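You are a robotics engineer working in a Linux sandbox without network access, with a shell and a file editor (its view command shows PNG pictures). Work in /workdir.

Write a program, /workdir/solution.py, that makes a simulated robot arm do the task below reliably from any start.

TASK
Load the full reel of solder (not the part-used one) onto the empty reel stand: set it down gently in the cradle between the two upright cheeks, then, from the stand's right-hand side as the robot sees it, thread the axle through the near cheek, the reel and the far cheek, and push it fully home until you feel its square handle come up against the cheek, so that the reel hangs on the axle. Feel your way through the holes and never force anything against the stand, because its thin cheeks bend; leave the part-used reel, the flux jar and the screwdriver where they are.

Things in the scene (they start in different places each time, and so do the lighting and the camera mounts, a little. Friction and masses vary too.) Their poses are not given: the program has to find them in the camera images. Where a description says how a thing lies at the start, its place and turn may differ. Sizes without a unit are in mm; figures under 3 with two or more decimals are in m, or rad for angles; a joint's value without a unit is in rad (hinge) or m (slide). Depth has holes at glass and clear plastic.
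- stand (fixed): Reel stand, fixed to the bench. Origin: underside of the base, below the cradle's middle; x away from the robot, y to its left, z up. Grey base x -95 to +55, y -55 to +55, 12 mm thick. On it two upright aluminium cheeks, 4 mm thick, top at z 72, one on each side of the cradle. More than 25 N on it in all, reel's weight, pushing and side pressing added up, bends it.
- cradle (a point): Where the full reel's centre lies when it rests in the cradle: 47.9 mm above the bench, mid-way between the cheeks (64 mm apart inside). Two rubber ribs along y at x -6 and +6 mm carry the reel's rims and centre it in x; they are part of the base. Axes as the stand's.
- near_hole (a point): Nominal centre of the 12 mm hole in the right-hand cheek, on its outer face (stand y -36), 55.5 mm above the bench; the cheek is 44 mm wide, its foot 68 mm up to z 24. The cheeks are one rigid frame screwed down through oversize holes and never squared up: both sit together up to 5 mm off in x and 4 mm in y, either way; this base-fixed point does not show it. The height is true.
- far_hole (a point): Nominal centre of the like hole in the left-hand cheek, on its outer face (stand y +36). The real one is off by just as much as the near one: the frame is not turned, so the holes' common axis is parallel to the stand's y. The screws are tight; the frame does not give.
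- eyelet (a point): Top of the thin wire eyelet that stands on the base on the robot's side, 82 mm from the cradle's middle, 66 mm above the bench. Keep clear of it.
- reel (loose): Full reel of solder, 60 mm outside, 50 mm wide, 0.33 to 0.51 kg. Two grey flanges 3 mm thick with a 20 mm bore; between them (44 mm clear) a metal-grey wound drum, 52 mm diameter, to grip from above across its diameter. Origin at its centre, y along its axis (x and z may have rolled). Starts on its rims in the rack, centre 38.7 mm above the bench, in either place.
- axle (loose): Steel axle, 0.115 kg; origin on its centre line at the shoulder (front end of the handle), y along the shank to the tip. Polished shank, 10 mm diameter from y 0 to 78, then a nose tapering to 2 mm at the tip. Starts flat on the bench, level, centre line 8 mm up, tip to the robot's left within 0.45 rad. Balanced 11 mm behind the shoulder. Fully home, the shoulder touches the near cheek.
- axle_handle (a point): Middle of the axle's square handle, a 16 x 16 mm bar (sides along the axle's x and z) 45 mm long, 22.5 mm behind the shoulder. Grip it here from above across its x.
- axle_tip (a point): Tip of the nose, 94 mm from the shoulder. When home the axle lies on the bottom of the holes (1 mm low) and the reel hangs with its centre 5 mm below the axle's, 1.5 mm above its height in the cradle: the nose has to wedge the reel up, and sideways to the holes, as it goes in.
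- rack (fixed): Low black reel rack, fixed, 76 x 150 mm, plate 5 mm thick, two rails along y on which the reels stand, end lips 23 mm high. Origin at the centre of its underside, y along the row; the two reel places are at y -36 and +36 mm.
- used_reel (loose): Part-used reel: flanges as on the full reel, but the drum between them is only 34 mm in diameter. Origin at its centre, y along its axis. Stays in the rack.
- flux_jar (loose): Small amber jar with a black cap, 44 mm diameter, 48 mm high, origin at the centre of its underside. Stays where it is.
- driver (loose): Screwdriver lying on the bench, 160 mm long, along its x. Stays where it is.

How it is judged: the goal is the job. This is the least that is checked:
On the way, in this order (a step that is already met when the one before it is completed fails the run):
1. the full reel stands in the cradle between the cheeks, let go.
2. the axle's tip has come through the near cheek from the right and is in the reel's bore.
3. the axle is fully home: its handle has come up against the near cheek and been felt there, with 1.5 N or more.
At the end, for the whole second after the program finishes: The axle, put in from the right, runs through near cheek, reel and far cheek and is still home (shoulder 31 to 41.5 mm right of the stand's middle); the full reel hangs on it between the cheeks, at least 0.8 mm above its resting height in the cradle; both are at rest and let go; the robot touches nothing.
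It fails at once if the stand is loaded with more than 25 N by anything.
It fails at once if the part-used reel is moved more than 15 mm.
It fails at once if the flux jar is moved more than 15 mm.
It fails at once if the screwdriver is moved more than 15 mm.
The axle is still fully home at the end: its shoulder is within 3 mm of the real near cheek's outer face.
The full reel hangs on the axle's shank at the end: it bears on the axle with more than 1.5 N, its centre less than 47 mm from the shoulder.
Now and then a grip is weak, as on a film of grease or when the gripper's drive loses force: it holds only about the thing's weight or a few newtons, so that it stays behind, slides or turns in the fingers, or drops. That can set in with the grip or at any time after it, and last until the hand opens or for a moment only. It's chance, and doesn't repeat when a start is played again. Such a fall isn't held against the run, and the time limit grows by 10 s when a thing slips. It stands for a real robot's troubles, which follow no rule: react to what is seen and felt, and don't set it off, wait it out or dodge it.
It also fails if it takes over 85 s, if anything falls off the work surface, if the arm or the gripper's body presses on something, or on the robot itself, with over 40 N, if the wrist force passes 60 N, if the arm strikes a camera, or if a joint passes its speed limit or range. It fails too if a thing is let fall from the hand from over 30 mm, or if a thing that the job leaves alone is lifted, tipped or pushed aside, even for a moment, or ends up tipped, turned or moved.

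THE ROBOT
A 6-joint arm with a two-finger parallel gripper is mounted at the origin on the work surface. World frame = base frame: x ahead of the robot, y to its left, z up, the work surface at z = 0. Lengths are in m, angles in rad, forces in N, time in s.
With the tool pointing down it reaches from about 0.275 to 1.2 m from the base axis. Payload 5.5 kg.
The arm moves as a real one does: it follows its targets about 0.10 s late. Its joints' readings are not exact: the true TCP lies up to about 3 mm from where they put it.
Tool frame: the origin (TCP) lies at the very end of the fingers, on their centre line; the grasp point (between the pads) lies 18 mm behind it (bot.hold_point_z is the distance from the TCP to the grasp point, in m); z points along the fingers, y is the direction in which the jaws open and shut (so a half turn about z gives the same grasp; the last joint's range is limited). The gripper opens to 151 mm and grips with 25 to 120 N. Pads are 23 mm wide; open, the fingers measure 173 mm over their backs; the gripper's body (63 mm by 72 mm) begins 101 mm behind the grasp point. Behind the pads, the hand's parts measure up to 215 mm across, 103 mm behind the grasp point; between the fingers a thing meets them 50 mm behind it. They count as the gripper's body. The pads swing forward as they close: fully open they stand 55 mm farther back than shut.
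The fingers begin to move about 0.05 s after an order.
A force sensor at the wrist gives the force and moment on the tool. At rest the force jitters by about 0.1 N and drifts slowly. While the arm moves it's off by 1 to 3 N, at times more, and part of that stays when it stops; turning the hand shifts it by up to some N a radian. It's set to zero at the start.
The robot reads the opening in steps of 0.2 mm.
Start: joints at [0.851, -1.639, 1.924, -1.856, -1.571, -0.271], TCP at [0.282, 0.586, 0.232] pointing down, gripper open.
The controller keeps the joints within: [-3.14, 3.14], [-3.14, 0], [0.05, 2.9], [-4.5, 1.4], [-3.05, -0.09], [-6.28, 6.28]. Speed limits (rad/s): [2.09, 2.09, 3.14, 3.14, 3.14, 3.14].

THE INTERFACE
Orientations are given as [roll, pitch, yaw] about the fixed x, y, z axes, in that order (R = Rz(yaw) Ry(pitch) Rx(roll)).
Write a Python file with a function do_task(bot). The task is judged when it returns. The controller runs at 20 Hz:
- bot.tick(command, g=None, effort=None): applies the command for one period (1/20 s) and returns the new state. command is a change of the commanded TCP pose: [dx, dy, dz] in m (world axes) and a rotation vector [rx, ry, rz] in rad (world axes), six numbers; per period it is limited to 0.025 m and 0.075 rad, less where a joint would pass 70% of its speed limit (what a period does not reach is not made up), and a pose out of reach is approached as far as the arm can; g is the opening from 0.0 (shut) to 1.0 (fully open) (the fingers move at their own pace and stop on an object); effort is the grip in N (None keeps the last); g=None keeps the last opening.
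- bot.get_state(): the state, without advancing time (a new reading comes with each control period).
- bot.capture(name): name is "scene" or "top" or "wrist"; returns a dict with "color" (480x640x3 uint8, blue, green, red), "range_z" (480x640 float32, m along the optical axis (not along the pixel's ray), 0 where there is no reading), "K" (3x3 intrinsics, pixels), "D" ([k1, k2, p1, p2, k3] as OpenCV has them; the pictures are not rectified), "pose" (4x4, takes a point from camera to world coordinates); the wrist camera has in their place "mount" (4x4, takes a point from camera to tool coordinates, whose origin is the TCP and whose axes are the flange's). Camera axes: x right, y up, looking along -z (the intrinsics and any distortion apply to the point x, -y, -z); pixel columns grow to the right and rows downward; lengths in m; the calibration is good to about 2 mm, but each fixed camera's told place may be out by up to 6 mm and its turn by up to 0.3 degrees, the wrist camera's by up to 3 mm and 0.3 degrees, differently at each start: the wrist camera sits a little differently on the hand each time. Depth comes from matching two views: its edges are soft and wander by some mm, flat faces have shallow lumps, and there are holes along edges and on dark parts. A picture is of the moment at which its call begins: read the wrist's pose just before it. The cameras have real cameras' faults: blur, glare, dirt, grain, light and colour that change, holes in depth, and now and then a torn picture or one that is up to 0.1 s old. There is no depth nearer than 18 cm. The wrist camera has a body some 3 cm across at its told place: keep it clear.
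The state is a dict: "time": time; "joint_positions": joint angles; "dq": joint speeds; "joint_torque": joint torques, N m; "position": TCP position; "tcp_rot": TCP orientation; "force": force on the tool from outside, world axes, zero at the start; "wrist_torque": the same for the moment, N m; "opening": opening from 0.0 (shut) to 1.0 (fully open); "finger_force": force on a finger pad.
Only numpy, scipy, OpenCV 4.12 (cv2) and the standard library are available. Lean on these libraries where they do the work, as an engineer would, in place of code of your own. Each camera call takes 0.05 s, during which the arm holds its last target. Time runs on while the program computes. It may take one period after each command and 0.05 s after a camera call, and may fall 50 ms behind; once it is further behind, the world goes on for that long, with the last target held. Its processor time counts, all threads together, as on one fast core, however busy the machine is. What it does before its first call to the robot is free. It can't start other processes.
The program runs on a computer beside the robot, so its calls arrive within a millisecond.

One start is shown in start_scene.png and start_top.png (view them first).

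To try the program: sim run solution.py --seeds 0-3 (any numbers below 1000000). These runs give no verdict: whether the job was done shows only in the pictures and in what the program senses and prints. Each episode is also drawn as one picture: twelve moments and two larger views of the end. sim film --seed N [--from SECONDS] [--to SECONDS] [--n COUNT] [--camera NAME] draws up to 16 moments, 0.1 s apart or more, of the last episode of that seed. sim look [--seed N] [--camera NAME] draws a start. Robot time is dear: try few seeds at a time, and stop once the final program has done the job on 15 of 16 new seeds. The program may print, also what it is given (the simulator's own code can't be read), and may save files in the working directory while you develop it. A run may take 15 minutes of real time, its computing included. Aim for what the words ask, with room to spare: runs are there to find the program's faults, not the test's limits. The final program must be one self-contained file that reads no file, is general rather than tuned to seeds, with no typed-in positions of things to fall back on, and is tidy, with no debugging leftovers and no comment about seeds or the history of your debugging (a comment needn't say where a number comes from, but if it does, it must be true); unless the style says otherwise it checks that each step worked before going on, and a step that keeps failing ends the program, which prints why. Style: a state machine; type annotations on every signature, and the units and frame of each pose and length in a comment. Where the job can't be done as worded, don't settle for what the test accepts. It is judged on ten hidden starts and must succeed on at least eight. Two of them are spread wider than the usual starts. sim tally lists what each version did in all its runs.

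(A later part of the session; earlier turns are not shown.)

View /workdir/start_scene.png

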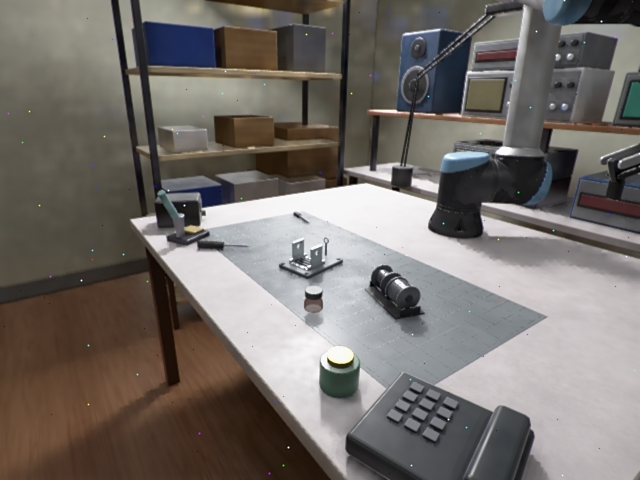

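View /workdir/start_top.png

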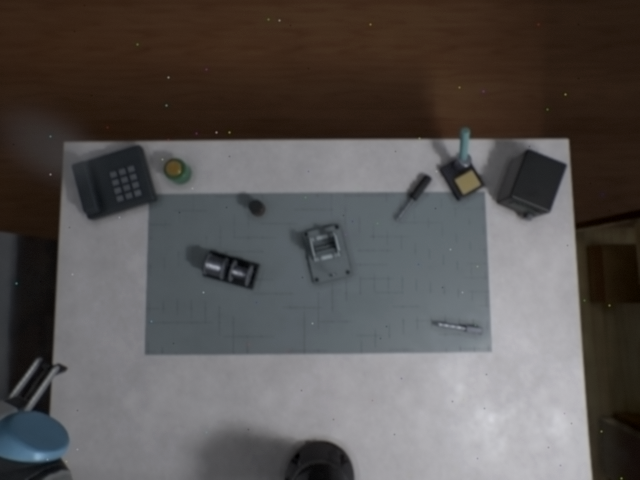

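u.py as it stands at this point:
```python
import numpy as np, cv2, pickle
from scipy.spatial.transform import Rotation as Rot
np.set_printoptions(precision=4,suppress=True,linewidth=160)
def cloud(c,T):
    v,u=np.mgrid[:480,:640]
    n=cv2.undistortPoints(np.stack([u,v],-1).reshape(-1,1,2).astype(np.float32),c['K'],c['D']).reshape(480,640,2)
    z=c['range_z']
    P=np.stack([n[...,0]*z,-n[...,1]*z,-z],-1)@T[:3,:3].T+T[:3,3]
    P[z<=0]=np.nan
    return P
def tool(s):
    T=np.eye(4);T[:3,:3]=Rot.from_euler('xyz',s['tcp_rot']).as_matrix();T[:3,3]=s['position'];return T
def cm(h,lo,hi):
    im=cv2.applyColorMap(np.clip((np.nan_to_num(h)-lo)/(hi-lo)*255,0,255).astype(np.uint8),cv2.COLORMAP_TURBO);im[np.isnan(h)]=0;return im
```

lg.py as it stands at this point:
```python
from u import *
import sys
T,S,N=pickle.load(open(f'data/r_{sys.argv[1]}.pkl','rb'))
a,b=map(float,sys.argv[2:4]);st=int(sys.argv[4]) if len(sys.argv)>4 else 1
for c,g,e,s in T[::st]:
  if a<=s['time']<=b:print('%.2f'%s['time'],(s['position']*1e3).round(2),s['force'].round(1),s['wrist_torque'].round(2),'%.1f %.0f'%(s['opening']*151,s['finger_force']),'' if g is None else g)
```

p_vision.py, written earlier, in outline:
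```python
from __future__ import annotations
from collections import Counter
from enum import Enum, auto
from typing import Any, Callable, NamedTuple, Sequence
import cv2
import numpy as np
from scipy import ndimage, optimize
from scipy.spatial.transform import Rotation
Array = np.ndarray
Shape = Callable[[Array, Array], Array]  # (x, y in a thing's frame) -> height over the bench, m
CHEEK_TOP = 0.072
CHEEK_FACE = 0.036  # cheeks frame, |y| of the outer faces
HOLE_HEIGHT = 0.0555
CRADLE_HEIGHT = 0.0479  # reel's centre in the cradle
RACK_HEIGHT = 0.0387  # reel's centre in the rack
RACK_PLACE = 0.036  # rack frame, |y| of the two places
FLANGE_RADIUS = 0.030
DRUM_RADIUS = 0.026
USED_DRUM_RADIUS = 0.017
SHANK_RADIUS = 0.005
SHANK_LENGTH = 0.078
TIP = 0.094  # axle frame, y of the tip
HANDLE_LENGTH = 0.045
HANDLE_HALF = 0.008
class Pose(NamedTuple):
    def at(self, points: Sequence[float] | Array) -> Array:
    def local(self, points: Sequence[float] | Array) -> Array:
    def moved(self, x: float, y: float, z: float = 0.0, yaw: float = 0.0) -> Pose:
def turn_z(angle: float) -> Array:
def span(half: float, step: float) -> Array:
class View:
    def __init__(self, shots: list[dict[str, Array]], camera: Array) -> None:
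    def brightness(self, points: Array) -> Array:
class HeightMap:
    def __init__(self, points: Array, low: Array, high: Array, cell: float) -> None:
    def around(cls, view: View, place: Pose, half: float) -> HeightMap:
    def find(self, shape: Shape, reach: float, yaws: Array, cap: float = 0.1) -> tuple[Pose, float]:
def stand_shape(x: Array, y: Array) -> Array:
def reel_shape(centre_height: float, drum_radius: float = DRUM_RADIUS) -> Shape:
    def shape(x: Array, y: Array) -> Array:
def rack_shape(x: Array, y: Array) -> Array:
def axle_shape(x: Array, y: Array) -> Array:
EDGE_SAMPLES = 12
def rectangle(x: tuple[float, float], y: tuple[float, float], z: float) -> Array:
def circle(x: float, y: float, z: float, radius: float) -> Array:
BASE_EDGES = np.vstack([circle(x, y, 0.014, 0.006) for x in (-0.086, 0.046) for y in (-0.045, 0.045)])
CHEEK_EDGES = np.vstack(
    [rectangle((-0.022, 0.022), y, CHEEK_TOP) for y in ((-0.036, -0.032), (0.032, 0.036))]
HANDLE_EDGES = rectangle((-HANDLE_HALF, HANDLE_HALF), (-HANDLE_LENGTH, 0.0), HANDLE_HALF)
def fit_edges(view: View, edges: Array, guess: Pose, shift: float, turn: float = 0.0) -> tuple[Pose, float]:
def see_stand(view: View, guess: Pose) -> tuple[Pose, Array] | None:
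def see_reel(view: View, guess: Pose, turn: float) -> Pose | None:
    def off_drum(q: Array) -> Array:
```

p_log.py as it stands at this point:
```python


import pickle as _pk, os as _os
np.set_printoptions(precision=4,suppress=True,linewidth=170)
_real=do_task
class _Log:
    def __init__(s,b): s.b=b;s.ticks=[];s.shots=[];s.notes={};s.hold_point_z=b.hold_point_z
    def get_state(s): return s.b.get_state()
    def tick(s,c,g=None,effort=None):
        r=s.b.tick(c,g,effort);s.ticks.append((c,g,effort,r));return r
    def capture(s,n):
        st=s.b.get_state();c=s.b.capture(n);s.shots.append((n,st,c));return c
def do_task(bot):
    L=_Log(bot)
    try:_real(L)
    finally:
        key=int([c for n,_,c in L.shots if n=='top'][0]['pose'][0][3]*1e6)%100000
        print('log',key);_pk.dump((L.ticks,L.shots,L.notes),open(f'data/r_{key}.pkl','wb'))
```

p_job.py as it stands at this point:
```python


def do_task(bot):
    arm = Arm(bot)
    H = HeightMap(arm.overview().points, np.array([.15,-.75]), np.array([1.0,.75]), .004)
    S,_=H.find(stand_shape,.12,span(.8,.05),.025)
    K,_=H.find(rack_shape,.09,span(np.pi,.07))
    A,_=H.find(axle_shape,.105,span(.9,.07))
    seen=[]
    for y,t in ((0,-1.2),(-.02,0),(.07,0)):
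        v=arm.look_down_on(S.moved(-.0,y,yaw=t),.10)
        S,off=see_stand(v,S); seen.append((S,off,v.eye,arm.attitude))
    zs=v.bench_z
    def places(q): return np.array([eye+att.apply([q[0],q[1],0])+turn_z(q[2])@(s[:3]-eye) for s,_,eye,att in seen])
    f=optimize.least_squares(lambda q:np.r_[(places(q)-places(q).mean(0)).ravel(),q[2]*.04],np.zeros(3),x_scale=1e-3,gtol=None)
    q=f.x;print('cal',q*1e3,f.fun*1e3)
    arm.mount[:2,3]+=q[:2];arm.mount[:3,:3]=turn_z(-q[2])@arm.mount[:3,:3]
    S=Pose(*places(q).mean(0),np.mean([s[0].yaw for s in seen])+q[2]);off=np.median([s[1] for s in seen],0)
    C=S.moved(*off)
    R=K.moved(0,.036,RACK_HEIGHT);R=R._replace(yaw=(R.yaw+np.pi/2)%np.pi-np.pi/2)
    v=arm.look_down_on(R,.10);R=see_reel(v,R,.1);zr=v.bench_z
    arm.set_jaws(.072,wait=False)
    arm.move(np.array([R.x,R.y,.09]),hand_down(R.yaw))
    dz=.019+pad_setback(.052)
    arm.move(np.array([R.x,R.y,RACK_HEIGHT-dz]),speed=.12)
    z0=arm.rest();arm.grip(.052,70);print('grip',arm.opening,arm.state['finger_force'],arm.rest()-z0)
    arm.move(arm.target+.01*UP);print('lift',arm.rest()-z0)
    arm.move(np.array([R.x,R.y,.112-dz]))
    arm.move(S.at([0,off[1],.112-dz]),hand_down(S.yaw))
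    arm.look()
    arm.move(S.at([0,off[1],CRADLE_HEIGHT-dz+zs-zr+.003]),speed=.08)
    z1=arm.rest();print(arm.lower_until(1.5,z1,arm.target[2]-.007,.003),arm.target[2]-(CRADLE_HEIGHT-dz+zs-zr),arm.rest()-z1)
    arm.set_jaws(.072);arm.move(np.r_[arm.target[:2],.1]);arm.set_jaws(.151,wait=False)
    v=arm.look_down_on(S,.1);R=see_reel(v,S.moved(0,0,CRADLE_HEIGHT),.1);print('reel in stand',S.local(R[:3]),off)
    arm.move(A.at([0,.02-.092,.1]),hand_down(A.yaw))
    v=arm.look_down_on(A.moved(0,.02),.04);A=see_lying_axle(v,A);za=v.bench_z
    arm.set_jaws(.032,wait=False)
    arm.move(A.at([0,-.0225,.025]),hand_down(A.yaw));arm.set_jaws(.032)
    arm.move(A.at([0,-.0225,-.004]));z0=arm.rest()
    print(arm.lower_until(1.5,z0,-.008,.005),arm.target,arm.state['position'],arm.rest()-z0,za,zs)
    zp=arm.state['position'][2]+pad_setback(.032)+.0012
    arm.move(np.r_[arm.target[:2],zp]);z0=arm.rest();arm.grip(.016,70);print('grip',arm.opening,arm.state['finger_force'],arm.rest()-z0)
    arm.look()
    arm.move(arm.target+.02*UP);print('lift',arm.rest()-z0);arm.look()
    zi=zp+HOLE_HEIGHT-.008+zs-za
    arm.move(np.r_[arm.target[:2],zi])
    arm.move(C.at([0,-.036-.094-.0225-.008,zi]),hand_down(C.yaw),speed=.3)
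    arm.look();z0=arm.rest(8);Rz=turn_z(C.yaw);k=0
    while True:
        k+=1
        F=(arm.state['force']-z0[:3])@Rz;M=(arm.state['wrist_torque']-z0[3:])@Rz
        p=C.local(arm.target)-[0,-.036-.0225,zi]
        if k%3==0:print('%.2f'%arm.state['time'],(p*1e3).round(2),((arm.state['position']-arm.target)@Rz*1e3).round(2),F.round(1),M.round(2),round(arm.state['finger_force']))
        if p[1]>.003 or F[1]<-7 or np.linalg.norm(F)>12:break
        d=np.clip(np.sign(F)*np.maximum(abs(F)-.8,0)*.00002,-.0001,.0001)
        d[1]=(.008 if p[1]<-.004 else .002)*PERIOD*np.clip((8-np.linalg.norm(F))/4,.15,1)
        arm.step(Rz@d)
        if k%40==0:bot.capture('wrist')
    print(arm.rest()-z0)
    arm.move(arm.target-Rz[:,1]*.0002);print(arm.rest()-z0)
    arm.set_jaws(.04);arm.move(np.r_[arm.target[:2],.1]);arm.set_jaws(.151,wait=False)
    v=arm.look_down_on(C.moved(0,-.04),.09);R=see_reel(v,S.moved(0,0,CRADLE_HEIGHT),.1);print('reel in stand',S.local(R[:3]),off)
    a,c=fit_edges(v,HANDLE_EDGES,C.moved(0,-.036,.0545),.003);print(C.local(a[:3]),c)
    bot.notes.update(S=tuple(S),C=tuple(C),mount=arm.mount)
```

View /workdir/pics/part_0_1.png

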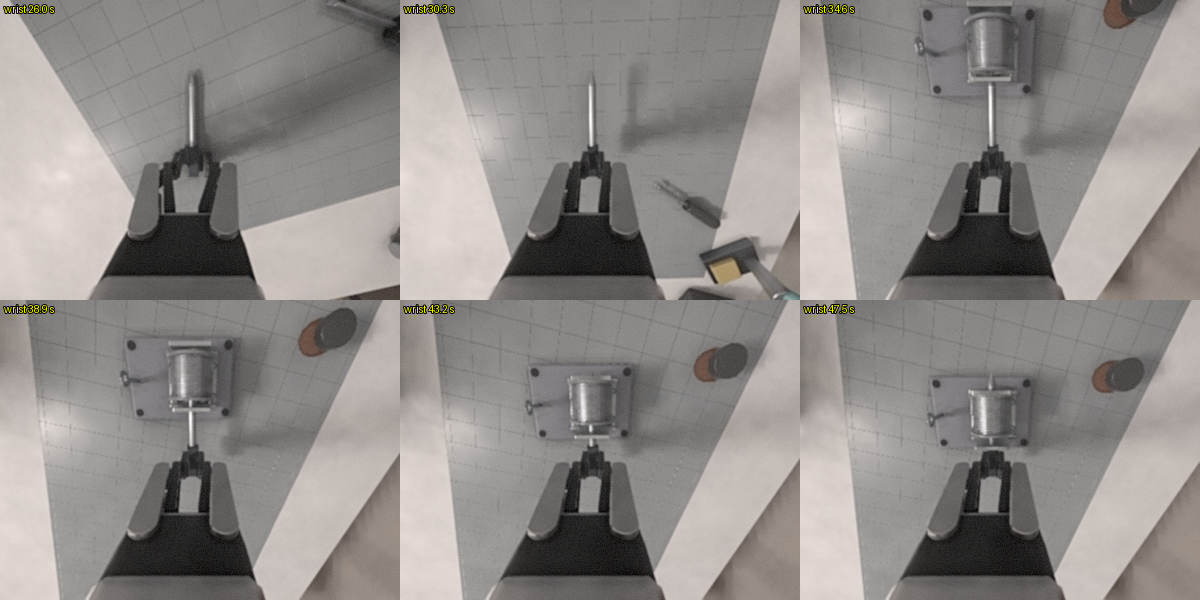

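```bash
cd /workdir; df -h . | tail -1; rm data/r_* data/p0*; python3 - <<'E'
s=open('p_log.py').read()
s=s.replace("""_pk.dump((L.ticks,L.shots,L.notes),open(f'data/r_{key}.pkl','wb'))""","""_pk.dump((L.ticks,len(L.shots),L.notes),open(f'data/r_{key}.pkl','wb'))
        for n,_,c in L.shots:c['range_z']=(np.minimum(c['range_z'],3)*20000).astype('u2')
        for i in range(0,len(L.shots),30):_pk.dump(L.shots[i:i+30],open(f'data/s_{key}_{i}.pkl','wb'))""")
open('p_log.py','w').write(s)
s=open('p_job.py').read()
s=s.replace("z0,-.008,.005)","z0,-.008,.0025)").replace("k%3==0","k%12==0")
open('p_job.py','w').write(s)
E
cat >> u.py <<'E'
def load(key):
    T,n,N=pickle.load(open(f'data/r_{key}.pkl','rb'));S=[]
    for i in range(0,n,30):S+=pickle.load(open(f'data/s_{key}_{i}.pkl','rb'))
    for _,_,c in S:c['range_z']=(c['range_z']/20000).astype('f')
    return T,S,N
E
cat p_vision.py p_arm.py p_job.py p_log.py > dev.py; sim run dev.py --seeds 2
```

```text
/dev/vda        252G  2.0G   80G   3% /
seed 2: ran (51.37 s, 0.92 s of it while the program computed)
  peaks (forces smoothed over 0.04 s; joint_speed as a share of its limit): {'wrist_N': 16.08, 'joint_speed': 0.5}
  printed:
      stand [ 0.5525 -0.0325  0.     -0.201 ] misfit 0.01 con 0.58 0.26 rough [-1.3    -0.0015] depth [0.2393 1.9486] col [0.2393 1.8486]
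      stand [ 0.5549 -0.036   0.     -0.201 ] misfit 0.02 con 0.53 0.23 rough [-1.1  0. ] depth [-0.5601  2.1214] col [-0.0601  1.8214]
      stand [ 0.555  -0.0361  0.     -0.202 ] misfit 0.01 con 0.54 0.22 rough [-0.3995 -0.2005] depth [-0.2051  1.9815] col [-0.0051  1.5815]
    cal [ 3.7028  0.6712 -1.676 ] [ 0.      0.      0.     -0.0197  0.05    0.      0.0197 -0.05    0.     -0.067 ]
      reel [0.5057 0.2777 0.     0.07  ] misfit 0.038 [ 0.1842 38.9611 16.99   25.3123] 0.31841085957119364
    grip 0.049565649867374 71.34470958063017 [-1.4743 -0.6119  8.2706 -0.1636  0.5457  0.0145]
    lift [ 0.1496 -0.0905 -5.0993 -0.0024  0.0044  0.0025]
    True 0.000599999999999986 [-2.1234  0.5403  5.0664  0.2788  0.84   -0.0033]
      reel [ 0.5555 -0.0303  0.     -0.203 ] misfit 0.049 [ 0.0276 48.1983 -4.1198 25.0403] 0.32210924533554797
    reel in stand [-0.0012  0.0021  0.0482] [-0.      0.0018  0.    ]
      axle [ 0.4735 -0.2446  0.008   0.465 ] misfit 0.031 con 0.11 [ 0.5 -0.6  8. ]
    True [ 0.4836 -0.2647 -0.0008] [ 0.4836 -0.2647 -0.0004] [-4.9717  5.0031 13.595   2.0368  2.0545  0.0093] 1.2918074639114766e-05 -0.00034193722454895403
    grip 0.01050791777188329 73.07991536892132 [-0.6008  1.4884 13.0965  0.6049  0.2528  0.0089]
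    lift [ 0.1407  0.1474 -1.4222 -0.0116 -0.001   0.0075]
    32.46 [  0.  -97.6   0. ] [-0.09 -0.71 -0.08] [-0.3  0.   0. ] [ 0. -0.  0.] 72
    33.06 [  0.  -92.8   0. ] [-0.09 -0.7  -0.1 ] [-0.  -0.2  0.3] [ 0.   -0.01 -0.01] 72
    33.66 [  0. -88.   0.] [-0.09 -0.71 -0.08] [ 0.  -0.1  0.3] [ 0.01 -0.01 -0.  ] 72
    34.31 [  0.  -83.2   0. ] [-0.09 -0.72 -0.08] [ 0.3 -0.  -0.2] [-0.  0. -0.] 72
    34.91 [  0.  -78.4   0. ] [-0.08 -0.71 -0.07] [-0.1 -0.4 -0. ] [-0.03  0.01 -0.  ] 72
    35.51 [  0.   -73.6    0.03] [-0.   -0.77 -0.  ] [-0.2 -0.4  1. ] [-0.01  0.04  0.  ] 72
    36.16 [  0.   -68.8    0.09] [ 0.01 -0.85  0.03] [-0.5 -1.3  0.9] [-0.56  0.11  0.02] 72
    36.76 [  0.   -64.     0.14] [-0.01 -0.87 -0.  ] [-0.4 -1.3  1.1] [-0.46  0.11  0.02] 72
    37.36 [  0.   -59.2    0.18] [-0.01 -0.86  0.  ] [-0.1 -0.7  1.3] [-0.46  0.08  0.02] 72
    37.96 [  0.   -54.4    0.24] [-0.01 -0.87 -0.01] [-0.  -1.3  1.5] [-0.45  0.04  0.01] 72
    38.61 [  0.   -49.6    0.27] [-0.01 -0.84 -0.  ] [-0.  -1.1  0.7] [-0.44  0.02 -0.01] 72
    39.21 [  0.   -44.8    0.27] [-0.01 -0.86  0.  ] [-0.2 -1.2  0.7] [-0.45  0.01  0.01] 72
    39.81 [  0.   -40.     0.27] [-0.01 -0.87  0.  ] [-0.2 -1.2  0.9] [-0.45  0.02  0.01] 72
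    40.46 [  0.   -35.2    0.28] [ 0.01 -0.87  0.02] [-0.  -1.1  0.6] [-0.5   0.02 -0.  ] 72
    41.06 [  0.   -30.4    0.29] [ 0.01 -0.89  0.01] [-0.  -1.5  0.7] [-0.6   0.05  0.02] 72
    41.66 [  0.   -25.6    0.31] [ 0.03 -0.92  0.03] [-0.1 -1.9  0.9] [-0.71  0.04  0.01] 72
    42.31 [  0.   -20.8    0.35] [ 0.04 -0.93  0.04] [-0.1 -2.1  1.4] [-0.93  0.03  0.01] 72
    42.91 [  0.   -16.     0.42] [ 0.06 -0.94  0.05] [ 0.1 -3.5  1.1] [-1.49 -0.05  0.  ] 72
    43.51 [  0.   -11.28   0.43] [ 0.1  -1.14  0.11] [ 0.5 -2.5  0.5] [-1.21 -0.12 -0.01] 72
    44.11 [ 0.   -6.52  0.43] [-0.04 -0.98 -0.02] [ 0.4 -2.7 -0.4] [-1.1  -0.01  0.02] 72
    44.76 [ 0.   -3.22  0.43] [-0.05 -0.41 -0.03] [ 0.3 -2.6 -0.3] [-1.07 -0.06 -0.  ] 72
    45.36 [ 0.   -2.02  0.43] [-0.05 -0.4  -0.04] [-0.  -2.5 -0.4] [-1.08 -0.07 -0.  ] 72
    45.96 [ 0.   -0.82  0.43] [-0.04 -0.41 -0.04] [ 0.2 -2.6 -0.6] [-1.08 -0.07 -0.  ] 72
    46.61 [0.   0.38 0.43] [-0.05 -0.4  -0.05] [ 0.2 -3.3 -0.7] [-1.27 -0.06  0.  ] 72
    [-1.6255 -7.2396 -1.115  -2.8407  0.672   0.0439]
    [-1.2672 -6.3203 -1.0079 -2.4711  0.557   0.0328]
      reel [ 0.5585 -0.0243  0.     -0.203 ] misfit 0.051 [-0.4271 49.2376 -3.8446 25.5154] 0.3203757616255451
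    reel in stand [0.0001 0.0085 0.0492] [-0.      0.0018  0.    ]
    [ 0.0002 -0.036   0.0545] 0.2762642744577985
    log 40518
seed 2 drawn, picture: /workdir/pics/film_6_2.png
1 run
```

```bash
cd /workdir; python3 - <<'E'
from u import *
T,S,N=load(40518)
print([(i,round(s['time'],1)) for i,(n,s,c) in enumerate(S)])
r=[]
for i in [25,28,31,34,35,36,37,38,39,40]:
  n,s,c=S[i];P=cloud(c,N['mount']);
  r.append(np.vstack([cv2.resize(x[100:290,284:348],None,fx=3,fy=3,interpolation=cv2.INTER_CUBIC) for x in(c['color'],cm(-P[...,2],-.01,.035))]))
cv2.imwrite('m.png',np.hstack(r))
E
python3 lg.py 40518 25.6 28.6
```

View /workdir/m.png

```text
[(0, 0.0), (1, 0.1), (2, 0.1), (3, 0.1), (4, 3.3), (5, 3.4), (6, 3.4), (7, 5.3), (8, 5.3), (9, 5.4), (10, 6.4), (11, 6.4), (12, 6.5), (13, 7.9), (14, 7.9), (15, 8.0), (16, 14.7), (17, 14.7), (18, 14.8), (19, 19.9), (20, 20.0), (21, 20.0), (22, 22.0), (23, 22.0), (24, 22.1), (25, 28.5), (26, 28.6), (27, 28.6), (28, 29.6), (29, 29.6), (30, 29.7), (31, 31.4), (32, 31.4), (33, 31.5), (34, 33.9), (35, 36.0), (36, 38.0), (37, 40.1), (38, 42.1), (39, 44.2), (40, 46.2), (41, 49.8), (42, 49.8), (43, 49.9)]
25.61 [ 483.57 -264.66    0.49] [-0.1 -0.   0.3] [ 0. -0. -0.] 31.9 0 
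25.66 [ 483.56 -264.67    0.37] [-0.  -0.1  0.6] [ 0.   -0.01  0.  ] 31.9 0 
25.71 [ 483.57 -264.66    0.25] [-0.1 -0.1  0.4] [-0. -0. -0.] 31.9 0 
25.76 [ 483.58 -264.67    0.13] [ 0.1 -0.2  0.3] [-0.   -0.01 -0.01] 31.9 0 
25.81 [ 483.56 -264.66   -0.01] [-0.1 -0.   0.2] [ 0.   -0.01 -0.  ] 31.9 0 
25.86 [ 483.57 -264.67   -0.13] [ 0.1 -0.2  0.1] [-0.01  0.01 -0.  ] 31.9 0 
25.91 [ 483.56 -264.67   -0.26] [ 0.1 -0.1  0.2] [-0.01 -0.    0.  ] 31.9 0 
25.96 [ 483.56 -264.67   -0.38] [-0.1  0.1  1.7] [ 0.09 -0.02  0.  ] 31.9 1 
26.01 [ 483.6  -264.69   -0.43] [-3.   3.1  9.2] [1.26 1.17 0.02] 31.9 5 
26.06 [ 483.6  -264.69   -0.46] [-4.6  4.8 13.3] [1.88 1.83 0.01] 31.9 7 
26.11 [ 483.63 -264.7    -0.44] [-5.1  5.  14.2] [2.05 2.02 0.01] 31.9 7 
26.16 [ 483.62 -264.7    -0.45] [-5.2  5.1 14.1] [2.07 2.05 0.01] 31.9 7 
26.21 [ 483.64 -264.71   -0.44] [-5.   5.  14.3] [2.05 2.05 0.01] 31.9 7 
26.26 [ 483.63 -264.69   -0.45] [-5.  5. 14.] [2.04 2.04 0.01] 31.9 7 
26.31 [ 483.63 -264.7    -0.44] [-5.1  4.8 14.1] [2.03 2.04 0.01] 31.9 7 
26.36 [ 483.62 -264.7    -0.45] [-5.   5.  14.1] [2.04 2.05 0.02] 31.9 7 
26.41 [ 483.63 -264.7    -0.44] [-5.1  4.9 14.1] [2.03 2.04 0.01] 31.9 7 
26.46 [ 483.61 -264.7    -0.45] [-5.2  4.9 13.9] [2.03 2.04 0.01] 31.9 7 
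26.51 [ 483.62 -264.69   -0.42] [-3.7  3.6  9.6] [1.46 1.49 0.01] 31.9 5 
26.56 [ 483.54 -264.62   -0.23] [-0.  -0.2 -0.4] [ 0. -0. -0.] 31.9 0 
26.61 [ 483.51 -264.61    0.54] [ 0.2  0.1 -0. ] [0.02 0.   0.  ] 31.9 0 
26.66 [ 483.57 -264.65    1.48] [ 0.1 -0.   0.5] [ 0.    0.   -0.01] 31.9 0 
26.71 [ 483.61 -264.72    2.07] [-0.  -0.3  0.1] [-0.   -0.01  0.  ] 31.9 0 
26.76 [ 483.64 -264.74    2.31] [ 0.1 -0.4  0.2] [-0.   -0.02 -0.01] 31.9 0 
26.81 [ 483.62 -264.71    2.37] [-0.4 -0.4  0.3] [ 0.01 -0.    0.  ] 31.9 0 
26.86 [ 483.59 -264.69    2.39] [-0.3 -0.3  0.2] [-0. -0. -0.] 31.9 0 
26.91 [ 483.57 -264.68    2.38] [-0.1 -0.3  0.4] [ 0.   -0.01 -0.01] 31.9 0 
26.96 [ 483.58 -264.68    2.39] [-0.4 -0.3  0.1] [-0.   -0.   -0.01] 31.9 0 
27.01 [ 483.58 -264.68    2.39] [-0.1 -0.2  0.2] [-0.01 -0.01 -0.01] 31.9 0 
27.06 [ 483.55 -264.66    2.37] [-0.2 -0.3  0.2] [-0. -0. -0.] 31.9 0 
27.11 [ 483.57 -264.67    2.38] [-0.2 -0.4  0.1] [-0.   -0.   -0.01] 31.9 0 
27.16 [ 483.56 -264.66    2.38] [-0.1 -0.2  0.2] [-0.   -0.01  0.01] 31.9 0 0.13245033112582782
27.21 [ 483.57 -264.66    2.38] [-0.1 -0.4  0.1] [-0.  0. -0.] 25.6 0 0.12781456953642387
27.26 [ 483.57 -264.68    2.38] [-0.3 -0.1  0.3] [ 0.   -0.01 -0.  ] 19.6 0 0.12317880794701988
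27.31 [ 483.57 -264.67    2.38] [-0.2 -0.3  0.3] [-0.   -0.01  0.  ] 18.6 0 0.11854304635761592
27.36 [ 483.57 -264.67    2.38] [-0.1 -0.2 -0. ] [ 0. -0. -0.] 17.8 0 0.11390728476821195
27.41 [ 483.58 -264.68    2.38] [-0.1 -0.3  0.2] [-0. -0. -0.] 17.2 0 0.10927152317880798
27.46 [ 483.57 -264.67    2.37] [-0.2 -0.3  0.2] [ 0.01 -0.04 -0.  ] 16.5 0 0.104635761589404
27.51 [ 483.59 -264.69    2.42] [-0.6 -0.   1. ] [ 0.09  0.04 -0.01] 15.9 2 0.10000000000000005
27.56 [ 483.66 -264.76    2.49] [-0.4 -0.4  1.4] [ 0.11  0.07 -0.  ] 15.5 10 0.09536423841059607
27.61 [ 483.71 -264.81    2.55] [-0.6  0.1  3.2] [ 0.22  0.17 -0.  ] 14.9 17 0.0907284768211921
27.66 [ 483.78 -264.87    2.63] [-0.6  0.5  4.7] [ 0.33  0.25 -0.01] 14.5 24 0.08609271523178813
27.71 [ 483.78 -264.87    2.63] [-0.7  0.6  5.1] [ 0.35  0.25 -0.01] 14.5 25 0.08145695364238417
27.76 [ 483.78 -264.87    2.63] [-0.7  0.7  5.1] [ 0.35  0.25 -0.  ] 14.5 25 0.0
27.81 [ 483.96 -265.04    2.82] [-0.2  0.3  5.8] [0.31 0.17 0.  ] 13.1 41 0.0
27.86 [ 484.14 -265.2     3.  ] [-0.4  0.9  9.3] [0.43 0.2  0.01] 11.9 57 0.0
27.91 [ 484.31 -265.37    3.19] [-0.9  1.2 13.2] [0.55 0.26 0.01] 10.5 73 0.0
27.96 [ 484.3  -265.38    3.2 ] [-0.7  1.3 13.3] [0.61 0.26 0.  ] 10.5 73 
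28.01 [ 484.3  -265.37    3.2 ] [-0.7  1.3 13.4] [0.6  0.25 0.  ] 10.5 73 
28.06 [ 484.31 -265.38    3.21] [-0.9  1.2 13.3] [0.6  0.25 0.  ] 10.5 73 
28.11 [ 484.3  -265.35    3.19] [-0.8  1.2 13.4] [0.61 0.25 0.  ] 10.5 73 
28.16 [ 484.3  -265.36    3.19] [-0.9  1.1 13.1] [ 0.61  0.25 -0.01] 10.5 73 
28.21 [ 484.3  -265.38    3.21] [-0.8  1.1 13.3] [0.6  0.25 0.01] 10.5 73 
28.26 [ 484.31 -265.36    3.19] [-0.8  1.2 13.4] [0.6  0.25 0.01] 10.5 73 
28.31 [ 484.3  -265.38    3.2 ] [-0.9  1.2 13.4] [ 0.6   0.25 -0.  ] 10.5 73 
28.36 [ 484.29 -265.37    3.19] [-0.9  1.2 13.2] [0.6  0.25 0.  ] 10.5 73 
28.41 [ 484.29 -265.37    3.2 ] [-0.8  1.3 13.4] [0.6  0.25 0.01] 10.5 73 
28.46 [ 484.3  -265.36    3.2 ] [-0.7  1.2 13.3] [ 0.61  0.25 -0.01] 10.5 73 
28.51 [ 484.3  -265.37    3.19] [-0.8  1.1 13.2] [ 0.61  0.25 -0.01] 10.5 73
```

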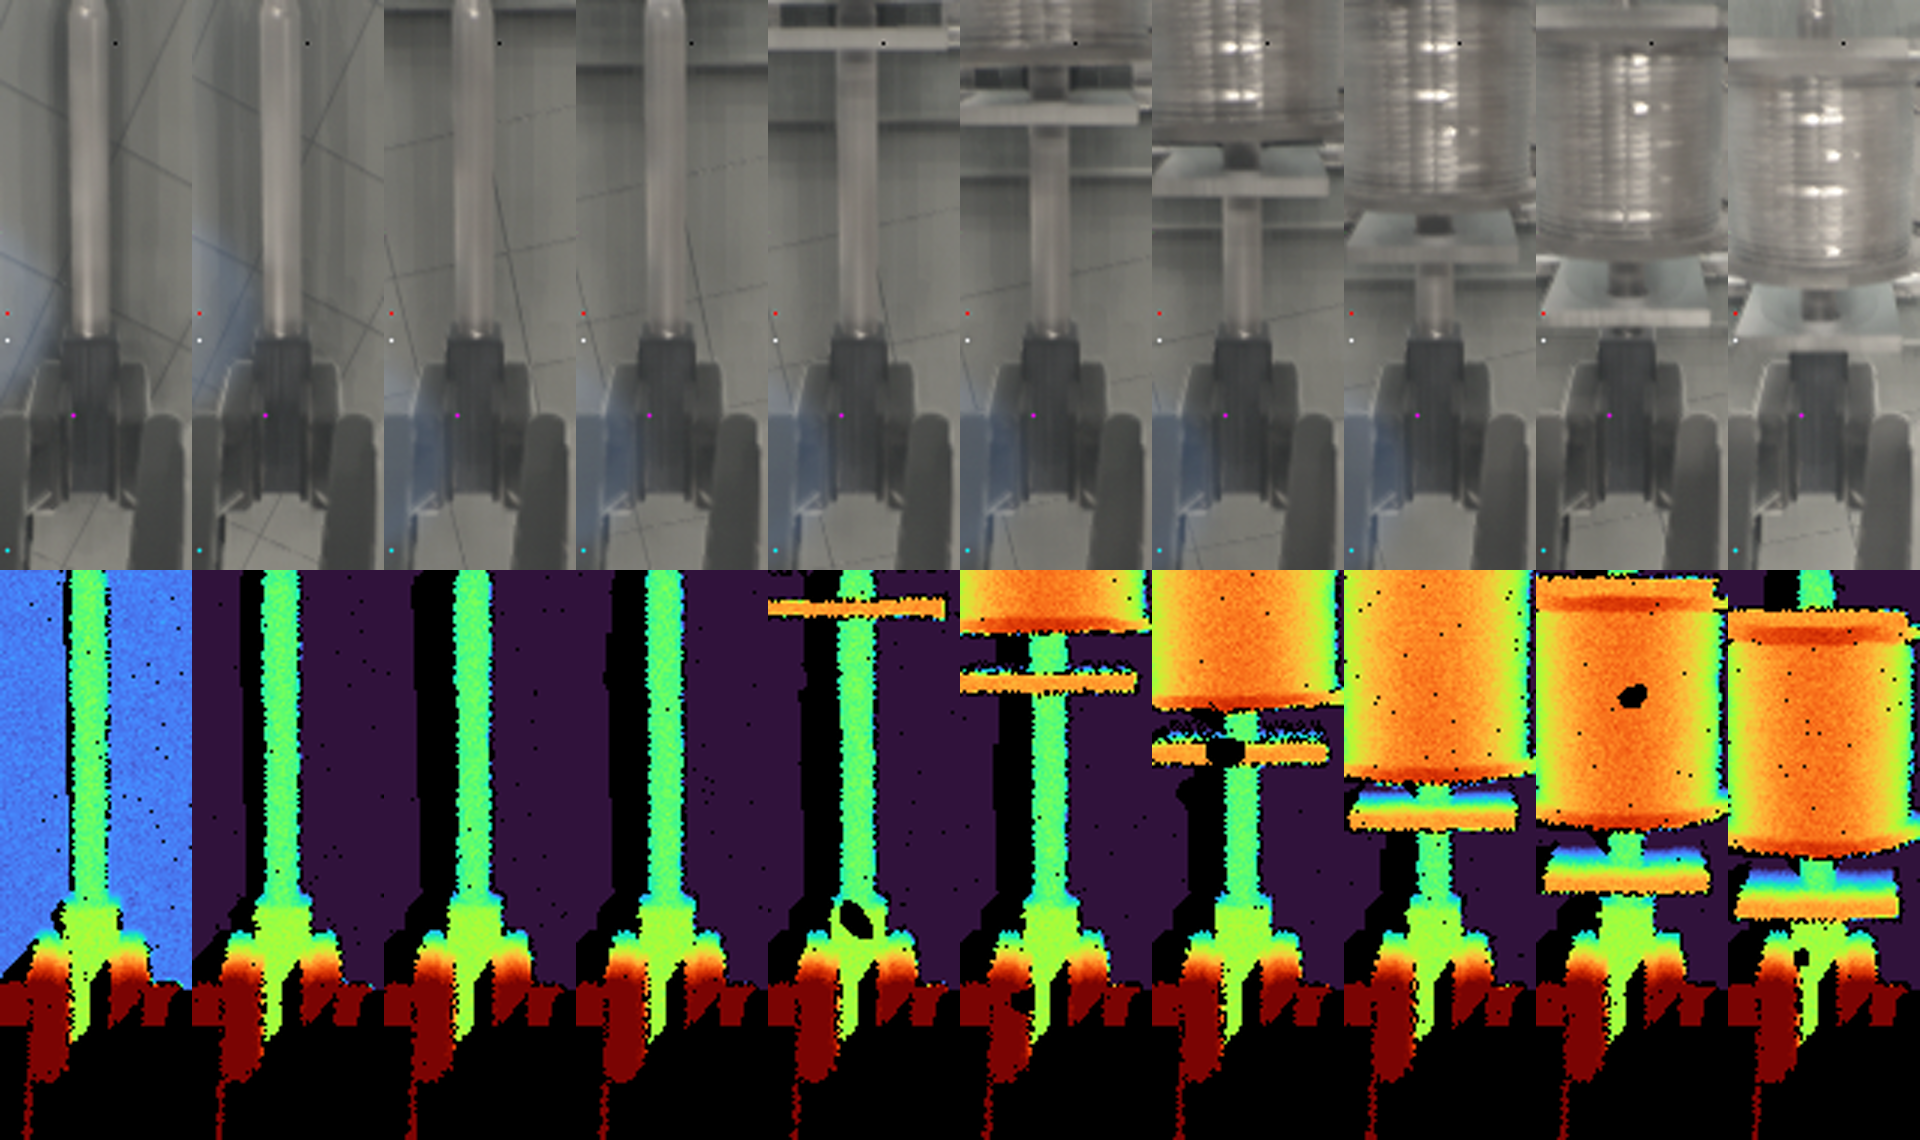

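```bash
cd /workdir; python3 - <<'E'
from u import *
from p_vision import *
T,S,N=load(40518)
def vw(i):
  s=S[i][1];v=View([c for _,_,c in S[i:i+3]],tool(s)@N['mount']);return v,Pose(*s['position'][:2],0,s['tcp_rot'][2]-np.pi/2),s
n,s,c=S[16];P=cloud(c,N['mount'])
r=[cv2.resize(x[150:330,230:400],None,fx=3,fy=3,interpolation=cv2.INTER_CUBIC) for x in(c['color'],cm(-P[...,2],-.02,.06))]
v,h,s=vw(16);p=h.local(v.points);p=p[(abs(p[:,0])<.008)&(abs(p[:,1])<.06)]
im=np.full((540,540,3),255,'u1')
for q in p:cv2.circle(im,(int(270+q[1]*4000),int(540-(q[2]-.03)*4000)),1,(0,0,0))
for y in(-.025,0,.025):cv2.line(im,(int(270+y*4000),0),(int(270+y*4000),540),(0,0,255))
cv2.imwrite('m.png',np.hstack(r+[im]))
for i in(25,28,31):
  v,h,s=vw(i);p=h.local(v.points);p=p[(abs(p[:,0])<.01)&(p[:,1]>.032)&(p[:,1]<.097)&(p[:,2]>s['position'][2]+.005)]
  print('x',np.polyfit(p[:,1]-.065,p[:,0],1)*1e3,end=' ');p=p[abs(p[:,0])<.002]
  print(s['position'][2],np.polyfit(p[:,1]-.065,p[:,2],1)*1e3,v.bench_z)
E
```

View /workdir/m.png

```text
x [ 5.5586 -0.0043] 0.003194496977363407 [-0.7227 12.6478] -5.158297806972585e-05
x [ 3.6858 -0.1867] 0.02227285674582412 [-2.1067 31.6304] -5.626670847978288e-05
x [ 3.2862 -0.1596] 0.04943309668168959 [-1.6279 58.778 ] -6.633364992305446e-05
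```

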